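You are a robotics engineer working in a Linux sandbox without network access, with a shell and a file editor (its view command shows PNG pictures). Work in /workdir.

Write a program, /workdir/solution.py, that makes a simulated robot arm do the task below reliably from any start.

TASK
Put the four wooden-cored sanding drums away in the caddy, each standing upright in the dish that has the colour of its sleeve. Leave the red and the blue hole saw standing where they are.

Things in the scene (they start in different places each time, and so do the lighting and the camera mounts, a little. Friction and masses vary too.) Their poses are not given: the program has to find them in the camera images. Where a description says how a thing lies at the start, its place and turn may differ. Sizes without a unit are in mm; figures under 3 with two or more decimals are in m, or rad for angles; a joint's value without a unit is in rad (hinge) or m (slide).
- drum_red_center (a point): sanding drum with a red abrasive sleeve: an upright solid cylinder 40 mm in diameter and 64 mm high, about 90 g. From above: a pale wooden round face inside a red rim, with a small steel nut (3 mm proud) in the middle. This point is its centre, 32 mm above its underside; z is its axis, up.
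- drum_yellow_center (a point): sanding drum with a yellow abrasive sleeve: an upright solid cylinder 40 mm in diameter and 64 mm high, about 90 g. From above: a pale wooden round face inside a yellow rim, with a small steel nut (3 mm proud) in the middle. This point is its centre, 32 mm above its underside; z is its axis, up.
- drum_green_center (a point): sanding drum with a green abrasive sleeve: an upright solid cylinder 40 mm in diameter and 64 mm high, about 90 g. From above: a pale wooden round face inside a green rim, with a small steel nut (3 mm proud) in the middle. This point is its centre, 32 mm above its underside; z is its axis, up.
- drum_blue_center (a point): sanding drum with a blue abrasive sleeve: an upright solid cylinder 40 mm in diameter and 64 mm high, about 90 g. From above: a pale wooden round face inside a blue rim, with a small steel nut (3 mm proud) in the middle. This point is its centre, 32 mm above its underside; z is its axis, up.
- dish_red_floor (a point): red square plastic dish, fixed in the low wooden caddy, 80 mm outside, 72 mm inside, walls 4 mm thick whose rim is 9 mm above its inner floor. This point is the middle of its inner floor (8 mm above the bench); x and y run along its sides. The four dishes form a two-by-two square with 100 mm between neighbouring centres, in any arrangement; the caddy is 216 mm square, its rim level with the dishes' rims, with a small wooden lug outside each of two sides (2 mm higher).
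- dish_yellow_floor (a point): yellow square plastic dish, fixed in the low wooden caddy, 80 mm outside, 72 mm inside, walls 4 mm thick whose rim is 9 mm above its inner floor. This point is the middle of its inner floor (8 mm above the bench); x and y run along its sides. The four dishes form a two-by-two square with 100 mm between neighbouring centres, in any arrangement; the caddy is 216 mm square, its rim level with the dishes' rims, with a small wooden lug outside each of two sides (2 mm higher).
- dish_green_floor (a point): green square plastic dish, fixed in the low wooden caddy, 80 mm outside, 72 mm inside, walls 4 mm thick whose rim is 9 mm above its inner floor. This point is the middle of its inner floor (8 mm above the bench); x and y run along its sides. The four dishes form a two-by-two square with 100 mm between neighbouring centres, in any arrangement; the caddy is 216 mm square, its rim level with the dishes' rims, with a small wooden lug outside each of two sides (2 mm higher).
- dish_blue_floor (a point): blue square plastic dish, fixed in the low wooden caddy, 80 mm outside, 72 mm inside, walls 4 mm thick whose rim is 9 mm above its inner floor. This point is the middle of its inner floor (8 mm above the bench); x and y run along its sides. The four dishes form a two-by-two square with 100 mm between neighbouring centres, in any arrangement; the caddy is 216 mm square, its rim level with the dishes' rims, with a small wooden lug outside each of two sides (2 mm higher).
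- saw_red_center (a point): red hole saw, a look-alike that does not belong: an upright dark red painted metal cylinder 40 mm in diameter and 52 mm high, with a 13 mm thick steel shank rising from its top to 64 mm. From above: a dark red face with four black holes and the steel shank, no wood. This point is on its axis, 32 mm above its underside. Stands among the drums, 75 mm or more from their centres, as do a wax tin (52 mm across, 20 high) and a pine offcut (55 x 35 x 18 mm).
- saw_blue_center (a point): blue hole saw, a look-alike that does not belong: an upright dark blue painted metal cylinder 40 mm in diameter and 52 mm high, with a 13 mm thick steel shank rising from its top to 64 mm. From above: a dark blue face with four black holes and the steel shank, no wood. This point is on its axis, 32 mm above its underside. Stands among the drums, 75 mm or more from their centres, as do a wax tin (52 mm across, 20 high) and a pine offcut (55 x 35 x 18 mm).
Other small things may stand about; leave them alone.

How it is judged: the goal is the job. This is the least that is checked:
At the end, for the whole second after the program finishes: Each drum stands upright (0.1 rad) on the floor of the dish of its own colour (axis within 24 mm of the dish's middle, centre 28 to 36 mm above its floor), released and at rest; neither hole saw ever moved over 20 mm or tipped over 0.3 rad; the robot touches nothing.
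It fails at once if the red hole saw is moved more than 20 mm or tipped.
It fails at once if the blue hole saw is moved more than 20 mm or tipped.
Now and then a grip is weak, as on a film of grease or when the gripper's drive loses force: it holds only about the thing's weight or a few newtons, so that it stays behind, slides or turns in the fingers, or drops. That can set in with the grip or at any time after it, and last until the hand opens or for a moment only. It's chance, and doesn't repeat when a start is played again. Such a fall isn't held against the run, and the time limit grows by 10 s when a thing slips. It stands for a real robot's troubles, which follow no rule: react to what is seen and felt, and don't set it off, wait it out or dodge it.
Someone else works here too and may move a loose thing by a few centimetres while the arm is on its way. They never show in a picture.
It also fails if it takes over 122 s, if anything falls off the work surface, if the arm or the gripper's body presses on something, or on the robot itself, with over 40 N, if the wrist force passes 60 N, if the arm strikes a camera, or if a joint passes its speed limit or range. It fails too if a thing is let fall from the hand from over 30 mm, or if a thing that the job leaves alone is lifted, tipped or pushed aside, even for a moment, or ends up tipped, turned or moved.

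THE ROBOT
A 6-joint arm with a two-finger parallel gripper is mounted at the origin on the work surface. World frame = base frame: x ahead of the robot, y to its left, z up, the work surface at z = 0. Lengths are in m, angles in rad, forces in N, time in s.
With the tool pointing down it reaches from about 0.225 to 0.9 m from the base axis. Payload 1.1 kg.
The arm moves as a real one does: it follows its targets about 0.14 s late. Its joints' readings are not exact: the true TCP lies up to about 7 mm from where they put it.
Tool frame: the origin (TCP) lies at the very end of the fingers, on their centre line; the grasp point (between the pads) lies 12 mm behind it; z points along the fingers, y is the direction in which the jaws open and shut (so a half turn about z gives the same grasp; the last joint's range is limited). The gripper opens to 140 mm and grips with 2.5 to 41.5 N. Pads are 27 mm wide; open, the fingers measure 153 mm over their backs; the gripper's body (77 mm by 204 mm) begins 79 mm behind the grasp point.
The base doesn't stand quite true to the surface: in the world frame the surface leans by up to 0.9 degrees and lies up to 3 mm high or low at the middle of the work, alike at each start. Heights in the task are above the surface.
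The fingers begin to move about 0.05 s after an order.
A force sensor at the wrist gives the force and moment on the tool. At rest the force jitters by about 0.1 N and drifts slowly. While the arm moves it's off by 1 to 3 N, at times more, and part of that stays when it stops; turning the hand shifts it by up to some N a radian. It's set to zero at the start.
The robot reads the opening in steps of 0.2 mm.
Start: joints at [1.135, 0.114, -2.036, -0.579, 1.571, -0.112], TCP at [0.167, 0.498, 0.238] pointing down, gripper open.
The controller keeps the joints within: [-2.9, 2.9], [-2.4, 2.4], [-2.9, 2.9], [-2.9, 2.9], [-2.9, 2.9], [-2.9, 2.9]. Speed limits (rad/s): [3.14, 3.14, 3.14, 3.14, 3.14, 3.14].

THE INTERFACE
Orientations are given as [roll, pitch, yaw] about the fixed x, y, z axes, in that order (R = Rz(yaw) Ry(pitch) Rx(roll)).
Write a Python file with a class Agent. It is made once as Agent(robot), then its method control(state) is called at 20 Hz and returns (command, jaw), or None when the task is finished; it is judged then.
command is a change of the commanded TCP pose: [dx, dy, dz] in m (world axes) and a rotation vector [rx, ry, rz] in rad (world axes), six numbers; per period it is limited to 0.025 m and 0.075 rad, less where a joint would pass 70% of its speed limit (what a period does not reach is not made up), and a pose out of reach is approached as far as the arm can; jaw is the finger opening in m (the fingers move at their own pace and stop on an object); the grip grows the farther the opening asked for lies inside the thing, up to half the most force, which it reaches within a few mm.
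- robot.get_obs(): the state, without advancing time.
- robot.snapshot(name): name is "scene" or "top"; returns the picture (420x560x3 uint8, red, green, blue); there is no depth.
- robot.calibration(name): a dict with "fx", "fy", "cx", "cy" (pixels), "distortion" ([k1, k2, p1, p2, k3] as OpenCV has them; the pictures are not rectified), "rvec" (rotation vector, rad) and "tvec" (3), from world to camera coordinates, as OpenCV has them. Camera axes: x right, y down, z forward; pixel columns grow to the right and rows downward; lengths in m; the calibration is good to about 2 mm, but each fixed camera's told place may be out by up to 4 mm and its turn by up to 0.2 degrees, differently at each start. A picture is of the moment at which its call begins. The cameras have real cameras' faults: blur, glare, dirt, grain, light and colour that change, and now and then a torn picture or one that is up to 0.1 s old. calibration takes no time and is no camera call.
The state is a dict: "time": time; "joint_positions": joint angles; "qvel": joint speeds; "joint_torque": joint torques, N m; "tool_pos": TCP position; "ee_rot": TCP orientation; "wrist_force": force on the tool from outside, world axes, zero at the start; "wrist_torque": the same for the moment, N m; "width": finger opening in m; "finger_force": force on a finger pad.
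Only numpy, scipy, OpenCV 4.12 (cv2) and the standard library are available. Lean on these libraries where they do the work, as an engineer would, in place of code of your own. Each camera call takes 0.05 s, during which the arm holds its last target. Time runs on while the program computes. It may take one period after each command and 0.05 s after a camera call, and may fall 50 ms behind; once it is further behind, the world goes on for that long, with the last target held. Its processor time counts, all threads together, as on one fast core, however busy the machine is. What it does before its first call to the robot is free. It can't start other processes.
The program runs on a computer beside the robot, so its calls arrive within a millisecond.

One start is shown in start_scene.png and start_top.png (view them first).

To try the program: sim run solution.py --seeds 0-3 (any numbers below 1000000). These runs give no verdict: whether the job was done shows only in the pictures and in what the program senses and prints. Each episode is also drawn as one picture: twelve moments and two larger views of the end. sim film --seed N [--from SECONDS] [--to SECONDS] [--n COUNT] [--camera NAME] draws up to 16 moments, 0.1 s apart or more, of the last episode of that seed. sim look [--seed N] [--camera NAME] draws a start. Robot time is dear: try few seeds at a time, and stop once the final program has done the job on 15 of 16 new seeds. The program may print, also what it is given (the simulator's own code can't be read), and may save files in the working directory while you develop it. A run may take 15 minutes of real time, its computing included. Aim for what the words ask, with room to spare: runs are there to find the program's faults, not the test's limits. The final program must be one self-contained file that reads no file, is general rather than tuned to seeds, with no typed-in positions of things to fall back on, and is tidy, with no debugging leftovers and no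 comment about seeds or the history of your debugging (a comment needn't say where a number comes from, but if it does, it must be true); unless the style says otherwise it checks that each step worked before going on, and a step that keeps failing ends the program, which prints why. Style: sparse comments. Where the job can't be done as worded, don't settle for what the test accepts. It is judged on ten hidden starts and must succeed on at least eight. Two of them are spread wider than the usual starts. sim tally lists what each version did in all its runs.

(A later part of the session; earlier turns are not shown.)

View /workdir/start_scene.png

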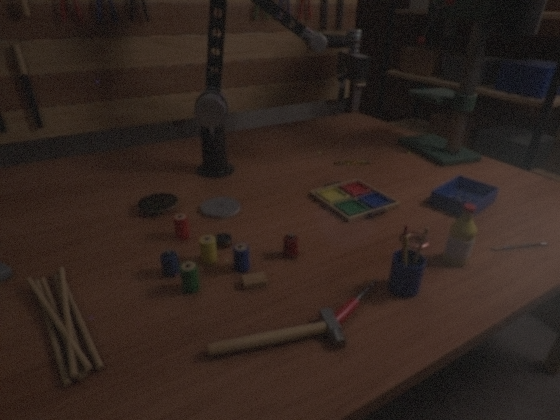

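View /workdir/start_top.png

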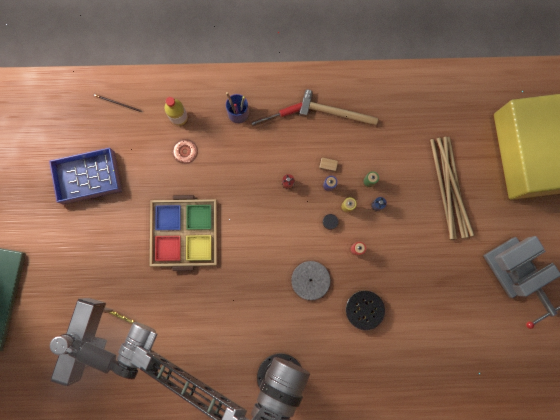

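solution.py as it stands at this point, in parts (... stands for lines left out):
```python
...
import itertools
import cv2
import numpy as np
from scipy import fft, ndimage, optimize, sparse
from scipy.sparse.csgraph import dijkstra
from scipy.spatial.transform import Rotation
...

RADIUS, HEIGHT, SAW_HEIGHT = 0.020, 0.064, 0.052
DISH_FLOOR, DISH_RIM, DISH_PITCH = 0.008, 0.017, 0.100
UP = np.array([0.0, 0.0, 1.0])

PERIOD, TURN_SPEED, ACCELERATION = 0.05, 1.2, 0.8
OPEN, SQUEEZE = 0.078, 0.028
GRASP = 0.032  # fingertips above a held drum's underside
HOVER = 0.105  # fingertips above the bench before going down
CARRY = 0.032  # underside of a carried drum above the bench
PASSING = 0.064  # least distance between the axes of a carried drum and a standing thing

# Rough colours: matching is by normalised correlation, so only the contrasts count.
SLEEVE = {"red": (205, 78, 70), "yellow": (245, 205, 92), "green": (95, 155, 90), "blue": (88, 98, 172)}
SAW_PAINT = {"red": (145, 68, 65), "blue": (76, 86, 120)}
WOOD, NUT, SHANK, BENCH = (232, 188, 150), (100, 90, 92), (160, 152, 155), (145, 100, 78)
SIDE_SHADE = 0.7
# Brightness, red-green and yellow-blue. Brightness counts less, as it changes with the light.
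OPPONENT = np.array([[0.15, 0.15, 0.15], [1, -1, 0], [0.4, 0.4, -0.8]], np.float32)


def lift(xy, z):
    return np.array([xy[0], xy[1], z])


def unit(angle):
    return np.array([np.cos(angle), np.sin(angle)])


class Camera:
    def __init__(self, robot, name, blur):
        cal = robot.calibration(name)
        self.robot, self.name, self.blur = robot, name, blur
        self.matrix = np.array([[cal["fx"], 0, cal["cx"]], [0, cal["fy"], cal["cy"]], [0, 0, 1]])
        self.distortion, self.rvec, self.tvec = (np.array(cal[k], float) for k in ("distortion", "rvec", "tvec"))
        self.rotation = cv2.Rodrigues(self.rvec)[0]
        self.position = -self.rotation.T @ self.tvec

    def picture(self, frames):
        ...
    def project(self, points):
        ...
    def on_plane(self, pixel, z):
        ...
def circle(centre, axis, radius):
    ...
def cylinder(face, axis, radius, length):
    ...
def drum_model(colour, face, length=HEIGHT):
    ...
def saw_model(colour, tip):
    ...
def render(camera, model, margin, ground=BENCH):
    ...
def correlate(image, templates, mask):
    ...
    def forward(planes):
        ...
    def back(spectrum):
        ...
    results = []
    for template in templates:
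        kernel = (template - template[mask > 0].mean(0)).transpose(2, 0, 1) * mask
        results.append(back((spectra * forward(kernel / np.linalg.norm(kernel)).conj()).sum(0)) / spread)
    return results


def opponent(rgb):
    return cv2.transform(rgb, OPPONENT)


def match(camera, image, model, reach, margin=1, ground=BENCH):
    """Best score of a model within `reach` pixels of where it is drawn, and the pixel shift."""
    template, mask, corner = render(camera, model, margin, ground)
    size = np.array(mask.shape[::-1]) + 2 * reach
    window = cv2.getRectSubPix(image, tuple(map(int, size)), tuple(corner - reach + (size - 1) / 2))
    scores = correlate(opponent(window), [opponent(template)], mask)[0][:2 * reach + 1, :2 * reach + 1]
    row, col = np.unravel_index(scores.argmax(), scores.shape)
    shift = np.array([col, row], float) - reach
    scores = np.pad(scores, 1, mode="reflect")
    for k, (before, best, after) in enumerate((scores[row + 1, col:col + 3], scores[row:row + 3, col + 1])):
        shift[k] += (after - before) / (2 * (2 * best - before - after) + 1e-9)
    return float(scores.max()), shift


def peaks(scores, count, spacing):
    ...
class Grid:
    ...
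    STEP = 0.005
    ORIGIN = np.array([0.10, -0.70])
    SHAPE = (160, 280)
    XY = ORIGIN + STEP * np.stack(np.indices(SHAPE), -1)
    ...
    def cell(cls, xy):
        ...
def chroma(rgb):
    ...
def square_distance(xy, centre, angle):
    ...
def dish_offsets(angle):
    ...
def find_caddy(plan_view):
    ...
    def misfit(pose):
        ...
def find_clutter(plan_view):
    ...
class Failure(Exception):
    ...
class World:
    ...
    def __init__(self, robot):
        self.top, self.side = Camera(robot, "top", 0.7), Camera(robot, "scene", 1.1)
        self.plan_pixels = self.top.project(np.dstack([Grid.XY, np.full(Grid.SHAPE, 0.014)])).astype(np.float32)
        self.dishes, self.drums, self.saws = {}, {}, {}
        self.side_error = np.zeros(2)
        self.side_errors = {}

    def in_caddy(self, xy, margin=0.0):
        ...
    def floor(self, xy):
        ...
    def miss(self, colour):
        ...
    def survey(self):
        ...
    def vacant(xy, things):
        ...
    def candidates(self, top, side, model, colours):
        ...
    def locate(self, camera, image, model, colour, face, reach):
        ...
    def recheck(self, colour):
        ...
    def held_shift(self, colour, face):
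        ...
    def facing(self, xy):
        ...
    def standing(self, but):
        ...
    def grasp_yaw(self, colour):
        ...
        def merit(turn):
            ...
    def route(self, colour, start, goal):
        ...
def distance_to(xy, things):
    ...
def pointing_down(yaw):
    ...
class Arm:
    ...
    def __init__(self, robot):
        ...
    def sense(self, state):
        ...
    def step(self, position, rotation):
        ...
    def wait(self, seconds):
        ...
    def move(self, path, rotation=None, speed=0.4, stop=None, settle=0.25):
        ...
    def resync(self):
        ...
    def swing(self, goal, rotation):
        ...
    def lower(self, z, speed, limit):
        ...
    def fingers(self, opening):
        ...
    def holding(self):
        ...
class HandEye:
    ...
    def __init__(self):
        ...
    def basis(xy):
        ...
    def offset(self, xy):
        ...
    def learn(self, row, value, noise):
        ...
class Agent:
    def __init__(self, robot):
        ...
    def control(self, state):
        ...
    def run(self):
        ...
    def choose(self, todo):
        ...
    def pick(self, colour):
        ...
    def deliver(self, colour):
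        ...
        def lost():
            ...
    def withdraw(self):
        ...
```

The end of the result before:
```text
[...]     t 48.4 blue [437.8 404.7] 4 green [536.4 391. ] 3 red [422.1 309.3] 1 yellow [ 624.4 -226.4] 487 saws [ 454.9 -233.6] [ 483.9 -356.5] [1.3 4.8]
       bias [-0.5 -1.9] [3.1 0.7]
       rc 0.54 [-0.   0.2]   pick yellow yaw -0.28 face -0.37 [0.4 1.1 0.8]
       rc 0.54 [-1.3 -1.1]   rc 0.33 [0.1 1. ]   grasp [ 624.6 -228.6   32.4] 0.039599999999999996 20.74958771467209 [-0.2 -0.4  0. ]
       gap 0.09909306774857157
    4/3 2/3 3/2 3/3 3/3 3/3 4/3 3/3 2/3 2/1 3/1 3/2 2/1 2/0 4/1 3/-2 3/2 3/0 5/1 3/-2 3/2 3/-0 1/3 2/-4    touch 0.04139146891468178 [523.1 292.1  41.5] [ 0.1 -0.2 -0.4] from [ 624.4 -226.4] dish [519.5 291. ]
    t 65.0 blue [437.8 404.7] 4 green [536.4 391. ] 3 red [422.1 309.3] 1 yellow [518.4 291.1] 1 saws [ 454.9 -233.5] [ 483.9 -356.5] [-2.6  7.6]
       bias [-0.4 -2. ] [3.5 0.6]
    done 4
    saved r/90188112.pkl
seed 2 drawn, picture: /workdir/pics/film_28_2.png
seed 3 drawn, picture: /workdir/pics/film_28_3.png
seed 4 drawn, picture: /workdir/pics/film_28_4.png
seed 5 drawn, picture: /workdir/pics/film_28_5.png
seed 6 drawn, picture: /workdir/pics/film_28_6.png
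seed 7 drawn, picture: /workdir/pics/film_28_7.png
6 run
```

```bash
cd /workdir; cat > t6.py <<'E'
import solution as S
from solution import *
import pickle,glob
class R:
    def __init__(s,d): s.d=d; s.i=0
    def calibration(s,n): return s.d['cal_'+n]
    def snapshot(s,n):
        x=s.d['shots'][s.i]; assert x[0]==n; s.i+=1; return cv2.imdecode(x[2],1)
items=[]
for f in sorted(glob.glob('r/*.pkl')):
    d=pickle.load(open(f,'rb')); r=R(d); w=World(r); sh=d['shots']; col=None
    while r.i<len(sh):
        n,st,im=sh[r.i]
        if n=='top': w.survey(); col=None; continue
        r.i+=1
        if abs(st['width']-.04)<.002 and st['finger_force']>19:
            p=st['tool_pos']
            if col is None: col=min(w.drums,key=lambda c:np.linalg.norm(w.drums[c]-p[:2])); e=w.side_errors[col]; g=f+col+str(r.i)
            im=cv2.imdecode(im,1).astype('f4'); im*=128/im.mean()
            items.append((g,col,w.side,im,lift(p[:2]+w.side_error,p[2]+.032),st['ee_rot'][2]))
def model(col,face,yaw,fing):
    m=drum_model(col,face)
    if fing:
        u,v=lift(unit(yaw),0),lift(unit(yaw+np.pi/2),0)
    return m
def ev(name,fn):
    G={}
    for g,col,cam,im,face,yaw in items[::2]:
        s,sh=fn(cam,im,col,face,yaw); k=cam.project(face-.001*UP)[1]-cam.project(face)[1]
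        G.setdefault((g,col),[]).append((s,sh[1]/k))
    out=[]
    for c in SLEEVE:
        L=[np.array(v) for (g,cc),v in G.items() if cc==c]; dv=np.hstack([v[:,1]-np.median(v[:,1]) for v in L]); sc=np.hstack([v[:,0] for v in L])
        out.append('%s s%.2f/%.2f up%.2f dn%.3f'%(c,np.median(sc),np.percentile(sc,3),(dv<-7).mean(),(dv>6).mean()))
    print(name,*out)
if __name__=='__main__':
  for lum in(.15,.3):
    S.OPPONENT[0]=lum
    for shade in(.7,.55):
      S.SIDE_SHADE=shade
      for mg in(0,1,2,3): ev((lum,shade,mg),lambda cam,im,col,face,yaw:match(cam,im,drum_model(col,face),10,mg))
  o=[cv2.getRectSubPix(im,(40,56),tuple(cam.project(face)+(0,4))) for g,col,cam,im,face,yaw in items[::8]][:80]
  cv2.imwrite('T.png',cv2.resize(np.clip(np.vstack([np.hstack(o[i:i+16]) for i in range(0,len(o)-15,16)])*.8,0,255).astype('u1')[...,::-1],None,fx=3,fy=3,interpolation=cv2.INTER_CUBIC))
E
OMP_NUM_THREADS=1 python t6.py
```

View /workdir/T.png

```text
(0.15, 0.7, 0) red s0.57/0.36 up0.05 dn0.000 yellow s0.34/0.22 up0.13 dn0.000 green s0.74/0.48 up0.00 dn0.000 blue s0.78/0.66 up0.04 dn0.000
(0.15, 0.7, 1) red s0.55/0.37 up0.03 dn0.000 yellow s0.36/0.26 up0.10 dn0.000 green s0.74/0.51 up0.01 dn0.000 blue s0.77/0.59 up0.01 dn0.000
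(0.15, 0.7, 2) red s0.56/0.35 up0.03 dn0.000 yellow s0.40/0.27 up0.04 dn0.024 green s0.75/0.50 up0.02 dn0.000 blue s0.79/0.55 up0.01 dn0.013
(0.15, 0.7, 3) red s0.56/0.30 up0.01 dn0.013 yellow s0.42/0.27 up0.01 dn0.036 green s0.77/0.51 up0.04 dn0.012 blue s0.81/0.54 up0.01 dn0.013
(0.15, 0.55, 0) red s0.45/0.18 up0.09 dn0.053 yellow s0.32/0.09 up0.11 dn0.181 green s0.74/0.45 up0.02 dn0.036 blue s0.79/0.63 up0.05 dn0.000
(0.15, 0.55, 1) red s0.45/0.19 up0.09 dn0.000 yellow s0.29/0.12 up0.14 dn0.193 green s0.71/0.50 up0.00 dn0.000 blue s0.79/0.57 up0.03 dn0.000
(0.15, 0.55, 2) red s0.49/0.24 up0.07 dn0.000 yellow s0.31/0.16 up0.28 dn0.181 green s0.74/0.50 up0.04 dn0.000 blue s0.80/0.56 up0.01 dn0.013
(0.15, 0.55, 3) red s0.50/0.28 up0.07 dn0.000 yellow s0.32/0.20 up0.25 dn0.048 green s0.75/0.50 up0.04 dn0.012 blue s0.81/0.55 up0.01 dn0.013
(0.3, 0.7, 0) red s0.70/0.42 up0.04 dn0.027 yellow s0.43/0.24 up0.10 dn0.169 green s0.74/0.46 up0.13 dn0.036 blue s0.77/0.52 up0.09 dn0.062
(0.3, 0.7, 1) red s0.66/0.41 up0.08 dn0.053 yellow s0.42/0.27 up0.12 dn0.193 green s0.69/0.47 up0.06 dn0.036 blue s0.74/0.55 up0.06 dn0.000
(0.3, 0.7, 2) red s0.62/0.41 up0.09 dn0.053 yellow s0.40/0.30 up0.20 dn0.229 green s0.67/0.47 up0.02 dn0.036 blue s0.73/0.51 up0.03 dn0.000
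(0.3, 0.7, 3) red s0.59/0.40 up0.09 dn0.000 yellow s0.38/0.27 up0.23 dn0.084 green s0.68/0.46 up0.04 dn0.036 blue s0.73/0.49 up0.01 dn0.000
(0.3, 0.55, 0) red s0.65/0.36 up0.07 dn0.000 yellow s0.46/0.22 up0.07 dn0.145 green s0.73/0.43 up0.14 dn0.036 blue s0.78/0.49 up0.06 dn0.062
(0.3, 0.55, 1) red s0.61/0.35 up0.07 dn0.013 yellow s0.43/0.21 up0.08 dn0.157 green s0.69/0.45 up0.11 dn0.036 blue s0.75/0.53 up0.09 dn0.000
(0.3, 0.55, 2) red s0.60/0.34 up0.05 dn0.027 yellow s0.41/0.21 up0.11 dn0.181 green s0.65/0.46 up0.04 dn0.036 blue s0.75/0.50 up0.04 dn0.000
(0.3, 0.55, 3) red s0.60/0.33 up0.11 dn0.067 yellow s0.39/0.21 up0.17 dn0.217 green s0.68/0.45 up0.02 dn0.036 blue s0.76/0.50 up0.03 dn0.000
```

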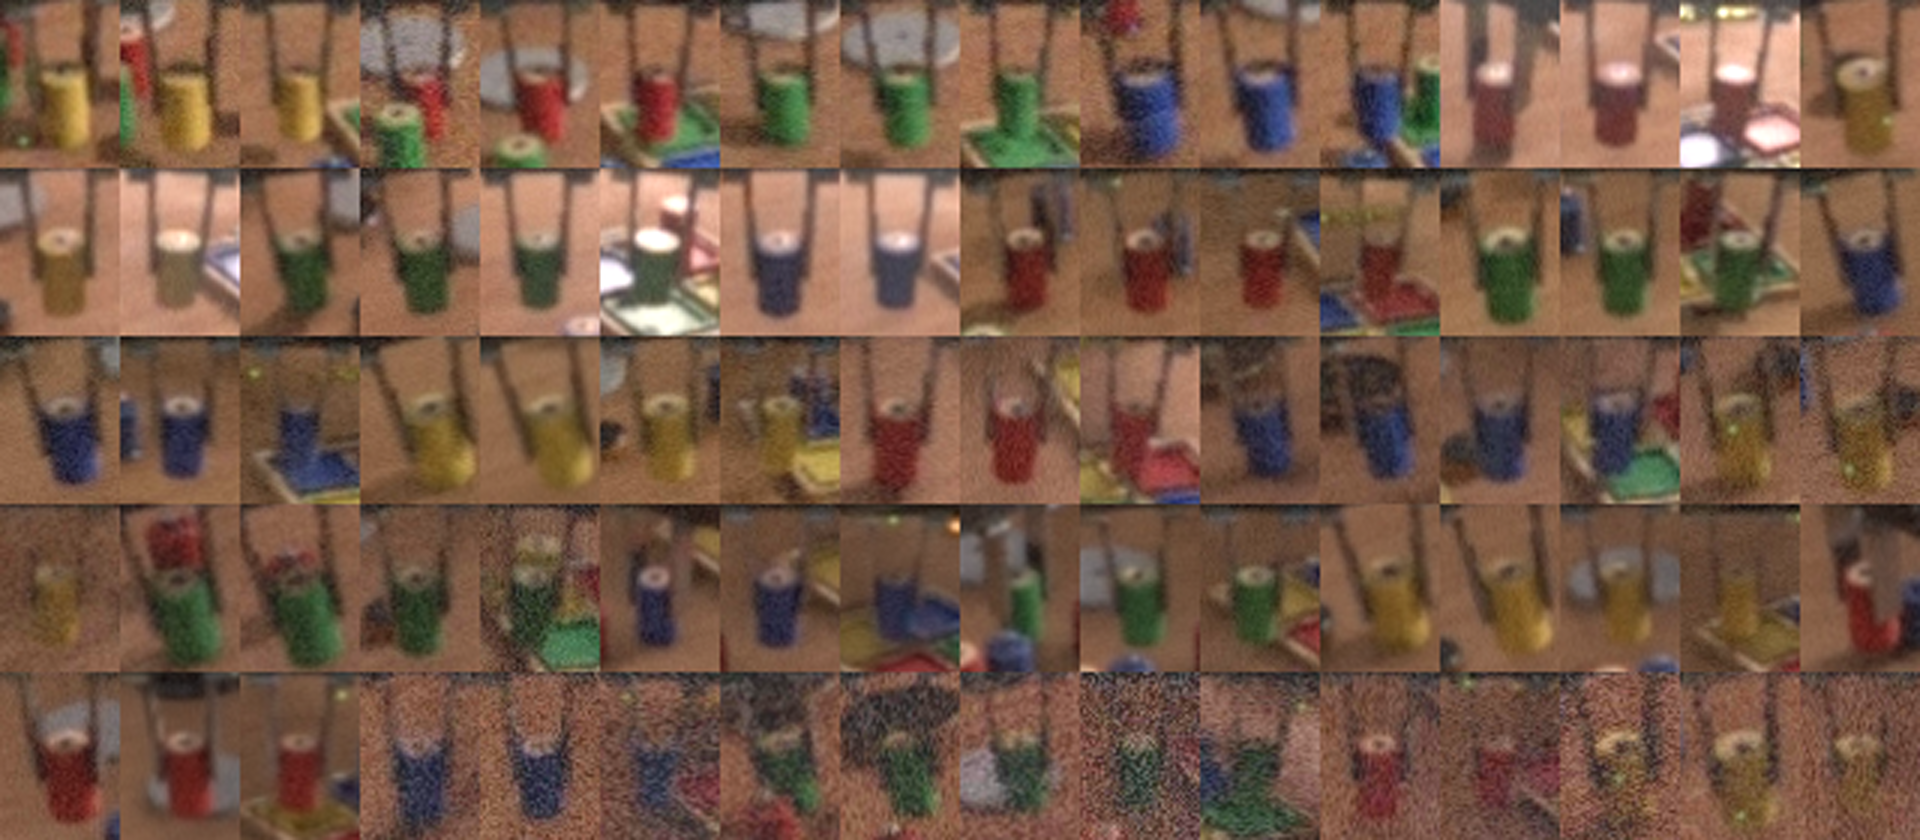

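```bash
cd /workdir; cat > t7.py <<'E'
from t6 import *
base=S.opponent
for mode in('lin','chroma'):
  for lum in(0,.05,.1):
    for shade in(.7,.9):
      S.SIDE_SHADE=shade; S.OPPONENT[0]=lum
      if mode=='lin': S.opponent=lambda x:base(cv2.GaussianBlur(x,(0,0),.7))
      else:
        def op(x):
            x=cv2.GaussianBlur(x,(0,0),.7); o=base(x); o[...,1:]*=350/(x.sum(-1,keepdims=True)+40); return o
        S.opponent=op
      for mg in(1,2): ev((mode,lum,shade,mg),lambda cam,im,col,face,yaw:match(cam,im,drum_model(col,face),10,mg))
E
OMP_NUM_THREADS=1 python t7.py
```

```text
('lin', 0, 0.7, 1) red s0.54/0.27 up0.11 dn0.027 yellow s0.43/0.28 up0.06 dn0.108 green s0.84/0.57 up0.02 dn0.012 blue s0.86/0.69 up0.01 dn0.037
('lin', 0, 0.7, 2) red s0.57/0.21 up0.07 dn0.053 yellow s0.46/0.29 up0.05 dn0.072 green s0.85/0.57 up0.02 dn0.036 blue s0.87/0.62 up0.01 dn0.037
('lin', 0, 0.9, 1) red s0.67/0.32 up0.13 dn0.040 yellow s0.60/0.29 up0.10 dn0.120 green s0.85/0.57 up0.02 dn0.024 blue s0.86/0.70 up0.01 dn0.037
('lin', 0, 0.9, 2) red s0.65/0.26 up0.04 dn0.040 yellow s0.60/0.24 up0.02 dn0.072 green s0.84/0.58 up0.02 dn0.036 blue s0.87/0.63 up0.01 dn0.037
('lin', 0.05, 0.7, 1) red s0.54/0.23 up0.11 dn0.027 yellow s0.41/0.28 up0.06 dn0.084 green s0.83/0.57 up0.02 dn0.000 blue s0.85/0.68 up0.01 dn0.025
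('lin', 0.05, 0.7, 2) red s0.57/0.19 up0.08 dn0.120 yellow s0.45/0.29 up0.04 dn0.072 green s0.84/0.56 up0.02 dn0.012 blue s0.87/0.62 up0.01 dn0.025
('lin', 0.05, 0.9, 1) red s0.66/0.28 up0.12 dn0.040 yellow s0.58/0.27 up0.11 dn0.133 green s0.83/0.57 up0.02 dn0.000 blue s0.85/0.67 up0.01 dn0.025
('lin', 0.05, 0.9, 2) red s0.65/0.23 up0.03 dn0.040 yellow s0.58/0.22 up0.04 dn0.084 green s0.84/0.57 up0.02 dn0.024 blue s0.86/0.62 up0.01 dn0.025
('lin', 0.1, 0.7, 1) red s0.56/0.31 up0.00 dn0.000 yellow s0.39/0.28 up0.06 dn0.012 green s0.81/0.57 up0.02 dn0.000 blue s0.83/0.65 up0.01 dn0.013
('lin', 0.1, 0.7, 2) red s0.59/0.23 up0.01 dn0.013 yellow s0.43/0.28 up0.01 dn0.036 green s0.82/0.54 up0.02 dn0.012 blue s0.85/0.60 up0.01 dn0.025
('lin', 0.1, 0.9, 1) red s0.64/0.20 up0.12 dn0.027 yellow s0.55/0.24 up0.13 dn0.133 green s0.81/0.54 up0.02 dn0.000 blue s0.83/0.62 up0.01 dn0.013
('lin', 0.1, 0.9, 2) red s0.63/0.20 up0.05 dn0.053 yellow s0.54/0.19 up0.05 dn0.096 green s0.81/0.55 up0.02 dn0.024 blue s0.85/0.59 up0.01 dn0.025
('chroma', 0, 0.7, 1) red s0.86/0.65 up0.04 dn0.000 yellow s0.67/0.47 up0.04 dn0.012 green s0.87/0.63 up0.05 dn0.024 blue s0.89/0.66 up0.01 dn0.037
('chroma', 0, 0.7, 2) red s0.85/0.67 up0.00 dn0.000 yellow s0.66/0.41 up0.02 dn0.000 green s0.88/0.60 up0.05 dn0.012 blue s0.90/0.61 up0.03 dn0.025
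('chroma', 0, 0.9, 1) red s0.86/0.65 up0.04 dn0.000 yellow s0.69/0.47 up0.04 dn0.012 green s0.86/0.62 up0.05 dn0.012 blue s0.88/0.68 up0.01 dn0.037
('chroma', 0, 0.9, 2) red s0.85/0.67 up0.00 dn0.000 yellow s0.67/0.42 up0.02 dn0.000 green s0.87/0.60 up0.05 dn0.012 blue s0.89/0.62 up0.01 dn0.025
('chroma', 0.05, 0.7, 1) red s0.84/0.65 up0.04 dn0.000 yellow s0.65/0.45 up0.04 dn0.000 green s0.86/0.60 up0.05 dn0.012 blue s0.88/0.64 up0.01 dn0.013
('chroma', 0.05, 0.7, 2) red s0.84/0.62 up0.00 dn0.000 yellow s0.64/0.38 up0.02 dn0.000 green s0.87/0.59 up0.05 dn0.012 blue s0.89/0.60 up0.03 dn0.013
('chroma', 0.05, 0.9, 1) red s0.84/0.63 up0.04 dn0.000 yellow s0.65/0.40 up0.04 dn0.012 green s0.85/0.59 up0.05 dn0.012 blue s0.87/0.66 up0.01 dn0.013
('chroma', 0.05, 0.9, 2) red s0.83/0.59 up0.01 dn0.000 yellow s0.64/0.36 up0.02 dn0.000 green s0.86/0.59 up0.05 dn0.012 blue s0.89/0.60 up0.01 dn0.013
('chroma', 0.1, 0.7, 1) red s0.82/0.60 up0.04 dn0.000 yellow s0.61/0.38 up0.04 dn0.000 green s0.84/0.58 up0.05 dn0.012 blue s0.86/0.62 up0.01 dn0.000
('chroma', 0.1, 0.7, 2) red s0.83/0.56 up0.01 dn0.000 yellow s0.60/0.38 up0.04 dn0.000 green s0.85/0.58 up0.05 dn0.012 blue s0.87/0.57 up0.01 dn0.013
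('chroma', 0.1, 0.9, 1) red s0.83/0.54 up0.04 dn0.000 yellow s0.59/0.30 up0.04 dn0.012 green s0.83/0.56 up0.05 dn0.012 blue s0.86/0.60 up0.01 dn0.000
('chroma', 0.1, 0.9, 2) red s0.81/0.51 up0.01 dn0.000 yellow s0.57/0.27 up0.02 dn0.000 green s0.84/0.58 up0.05 dn0.012 blue s0.87/0.58 up0.01 dn0.013
```

```bash
cd /workdir; python - <<'E'
s=open('solution.py').read()
s=s.replace('''def opponent(rgb):
    return cv2.transform(rgb, OPPONENT)
''','''def opponent(rgb):
    """Brightness, red-green and yellow-blue. Brightness counts less, as it changes with the light."""
    return cv2.transform(rgb, np.array([[0.15, 0.15, 0.15], [1, -1, 0], [0.4, 0.4, -0.8]]))


def hues(rgb):
    """Opponent colours that hardly change with shading, for the grainy side camera."""
    rgb = cv2.GaussianBlur(rgb, (0, 0), 0.7)
    planes = opponent(rgb)
    planes[..., 0] *= 0.45
    planes[..., 1:] *= 350 / (rgb.sum(-1, keepdims=True) + 40)
    return planes
''')
a=s.index("# Brightness, red-green"); b=s.index("\n\ndef lift"); s=s[:a]+s[b:]
s=s.replace("def __init__(self, robot, name, blur):","def __init__(self, robot, name, blur, features):").replace("self.robot, self.name, self.blur = robot, name, blur","self.robot, self.name, self.blur, self.features = robot, name, blur, features")
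s=s.replace("correlate(opponent(window), [opponent(template)]","correlate(camera.features(window), [camera.features(template)]")
s=s.replace('"top", 0.7)','"top", 0.7, opponent)').replace('"scene", 1.1)','"scene", 1.1, hues)')
s=s.replace("GRASP = 0.032","GRASP = 0.040").replace("CARRY = 0.032","CARRY = 0.030")
open('solution.py','w').write(s)
E
cat > tip.txt <<'E'


class Agent(Agent):
    def run(self):
        arm, w = self.arm, self.world
        w.survey()
        self.hand_eye.mean[1] = -0.002
        order = sorted(w.drums, key=lambda c: -w.drums[c][1])
        for k, c in enumerate(order):
            yield from self.pick(c)
            yield from arm.move(lift(arm.target, 0.15), speed=0.2)
            if k < 2:
                goal = w.caddy_centre + [(0.05 * unit(w.caddy_angle)), -0.05 * unit(w.caddy_angle) + 0.03 * unit(w.caddy_angle + 1.57)][k]
                rot = pointing_down(w.caddy_angle + 1.57 * (1 - k) - 1.57 * (w.caddy_angle > 0.8)) * Rotation.from_euler('y', 0.45)
                z = 0.075
            else:
                goal = w.drums[c]
                rot = pointing_down([0.6, -0.7][k - 2]) * Rotation.from_euler('y', [0.7, -0.7][k - 2])
                z = 0.06
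            yield from arm.move(lift(goal, 0.15), rot, speed=0.3)
            yield from arm.move(lift(goal, z), speed=0.15)
            print(c, (yield from arm.lower(0.03, 0.03, 3)), arm.state['joint_positions'])
            yield from self.withdraw()
            w.survey()
        w.top.picture(3); w.side.picture(6)
E
cat solution.py tip.txt wrap.txt > dev.py; mkdir -p old; mv r/* old/; sim run dev.py --seeds 8-9 | cut -c1-250
```

```text
seed 8: ran (60.42 s, 1.07 s of it while the program computed)
  peaks (forces smoothed over 0.04 s; joint_speed as a share of its limit): {'wrist_N': 14.36, 'joint_speed': 0.6}; upsets: ['drum_red was moved 16 mm at 3.1 s']
  printed:
       rc 0.92 [-0.3  0.2]   pick green yaw -0.39 face -0.39 [0.2 0.8 0.7]
       rc 0.9 [-0.3 -0.4]   rc 0.9 [-0.7  0.6]   grasp [ 543.1 -148.1   40.4] 0.039599999999999996 20.749925673007965 [0.2 1.1 0.2]
    green 0.05830400302940242 [ 0.2  0.6 -2.1 -1.1  2.  -1.6]
       rc 0.92 [-0.2  0.3]   pick red yaw -0.27 face -0.27 [0.6 0.7 0.9]
       rc 0.92 [0.  0.2]   rc 0.92 [-0.5  0.7]   grasp [ 421.9 -218.3   40.5] 0.039599999999999996 20.749831795692444 [-0.2  0.8  0.2]
    red 0.05333481734385317 [ 0.5  0.7 -2.5 -2.   1.4  0.3]
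       rc 0.89 [0.3 0. ]   pick blue yaw -0.24 face -0.33 [0.4 1.1 0.8]
       rc 0.85 [ 0.3 -0.9]   rc 0.87 [-1.   1.7]   grasp [ 641.2 -238.5   40.4] 0.039599999999999996 20.749880969524384 [-0.3  1.   0.5]
    blue 0.043343732078102 [-0.7  0.8 -1.9 -1.5  2.2 -1.2]
       rc 0.76 [-0.4  0.1]   pick yellow yaw -0.06 face -0.06 [0.7 1.  0.8]
       rc 0.78 [-1.4 -0.7]   rc 0.74 [-0.6  1.2]   grasp [ 547.7 -427.3   40.4] 0.039599999999999996 20.750033855438232 [-0.1  0.5  0.6]
    yellow 0.042131350704205914 [-0.7  1.  -1.   0.3  1.5 -0. ]
    saved r/63917559.pkl
seed 9: ran (57.94 s, 1.09 s of it while the program computed)
  peaks (forces smoothed over 0.04 s; joint_speed as a share of its limit): {'wrist_N': 12.58, 'joint_speed': 0.56}; upsets: ['drum_red was moved 22 mm at 2.0 s']
  printed:
       rc 0.92 [-19.1 -10. ]   rc 0.92 [-0.1 -0.1]   pick red yaw -0.52 face -0.52 [0.2 0.2 0.5]
       rc 0.93 [-0.4 -0.5]   rc 0.93 [2.7 4.6]   grasp [417.5  41.8  40.5] 0.039599999999999996 20.747957825660706 [-0.4 -0.4 -0.2]
    red 0.0580633264138956 [ 0.1  0.7 -1.8 -0.9  2.  -1.7]
       rc 0.6 [-1.7  1.6]   pick yellow yaw -0.60 face -0.60 [0.1 1.1 0.9]
       rc 0.62 [-4.8  1.2]   rc 0.62 [-4.2  3.1]   grasp [638.8  -6.8  40.4] 0.039599999999999996 20.74820190668106 [-0.4 -0.1  0.1]
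    yellow 0.054477123998607574 [ 0.3  0.7 -2.3 -1.9  1.5  0.1]
       rc 0.89 [0.2 0.1]   pick green yaw -0.64 face -0.38 [0.5 0.8 0.9]
       rc 0.82 [ 1.2 -2.5]   rc 0.85 [0.9 0. ]   grasp [ 481.6 -138.2   40.5] 0.039599999999999996 20.749980211257935 [-0.8 -0.5 -0.2]
    green 0.046035247355300415 [-0.7  0.7 -2.5 -1.9  2.2 -1.2]
       rc 0.76 [-0.   0.1]   pick blue yaw -0.32 face -0.32 [0.6 0.9 0.9]
       rc 0.76 [ 0.2 -1.3]   rc 0.84 [-0.1  0.9]   grasp [ 514.  -206.7   40.5] 0.039599999999999996 20.750431716442108 [-0.4 -0.5  0. ]
    blue 0.04358113520615858 [-0.5  0.7 -1.6 -0.   1.7  0.1]
    saved r/122190074.pkl
seed 8 drawn, picture: /workdir/pics/film_30_8.png
seed 9 drawn, picture: /workdir/pics/film_30_9.png
2 run
```

```bash
cd /workdir; ls . r pics; cat > v4.py <<'E'
import pickle,glob,cv2,numpy as np,sys
o=[]
for f in sorted(glob.glob('r/*.pkl')):
    sh=pickle.load(open(f,'rb'))['shots']
    g=lambda n,k:np.median([cv2.imdecode(x[2],1) for x in sh if x[0]==n][-k:],0)
    t,s=g('top',3),g('scene',6)
    t=cv2.resize(t.astype('u1')[140:300,140:440],None,fx=3.2,fy=3.2,interpolation=cv2.INTER_CUBIC)
    s=cv2.resize(np.clip(s*100/s.mean(),0,255).astype('u1')[160:320,110:410],None,fx=3.2,fy=3.2,interpolation=cv2.INTER_CUBIC)
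    o.append(np.hstack([t,s]))
cv2.imwrite('T.png',np.vstack(o))
E
python v4.py
```

View /workdir/T.png

```text
.:
S.png
T.png
body.py
d
dev.py
go.sh
old
pics
probe.py
r
solution.py
start_scene.png
start_top.png
t1.py
t2.py
t3.py
t4.py
t5.py
t6.py
t7.py
tip.txt
truth.pkl
v.py
v2.py
v3.py
vis.py
wrap.txt

pics:
film_22_0.png
film_22_1.png
film_28_2.png
film_28_3.png
film_28_4.png
film_28_5.png
film_28_6.png
film_28_7.png
film_30_8.png
film_30_9.png
look_1.png
look_2.png

r:
122190074.pkl
63917559.pkl
```

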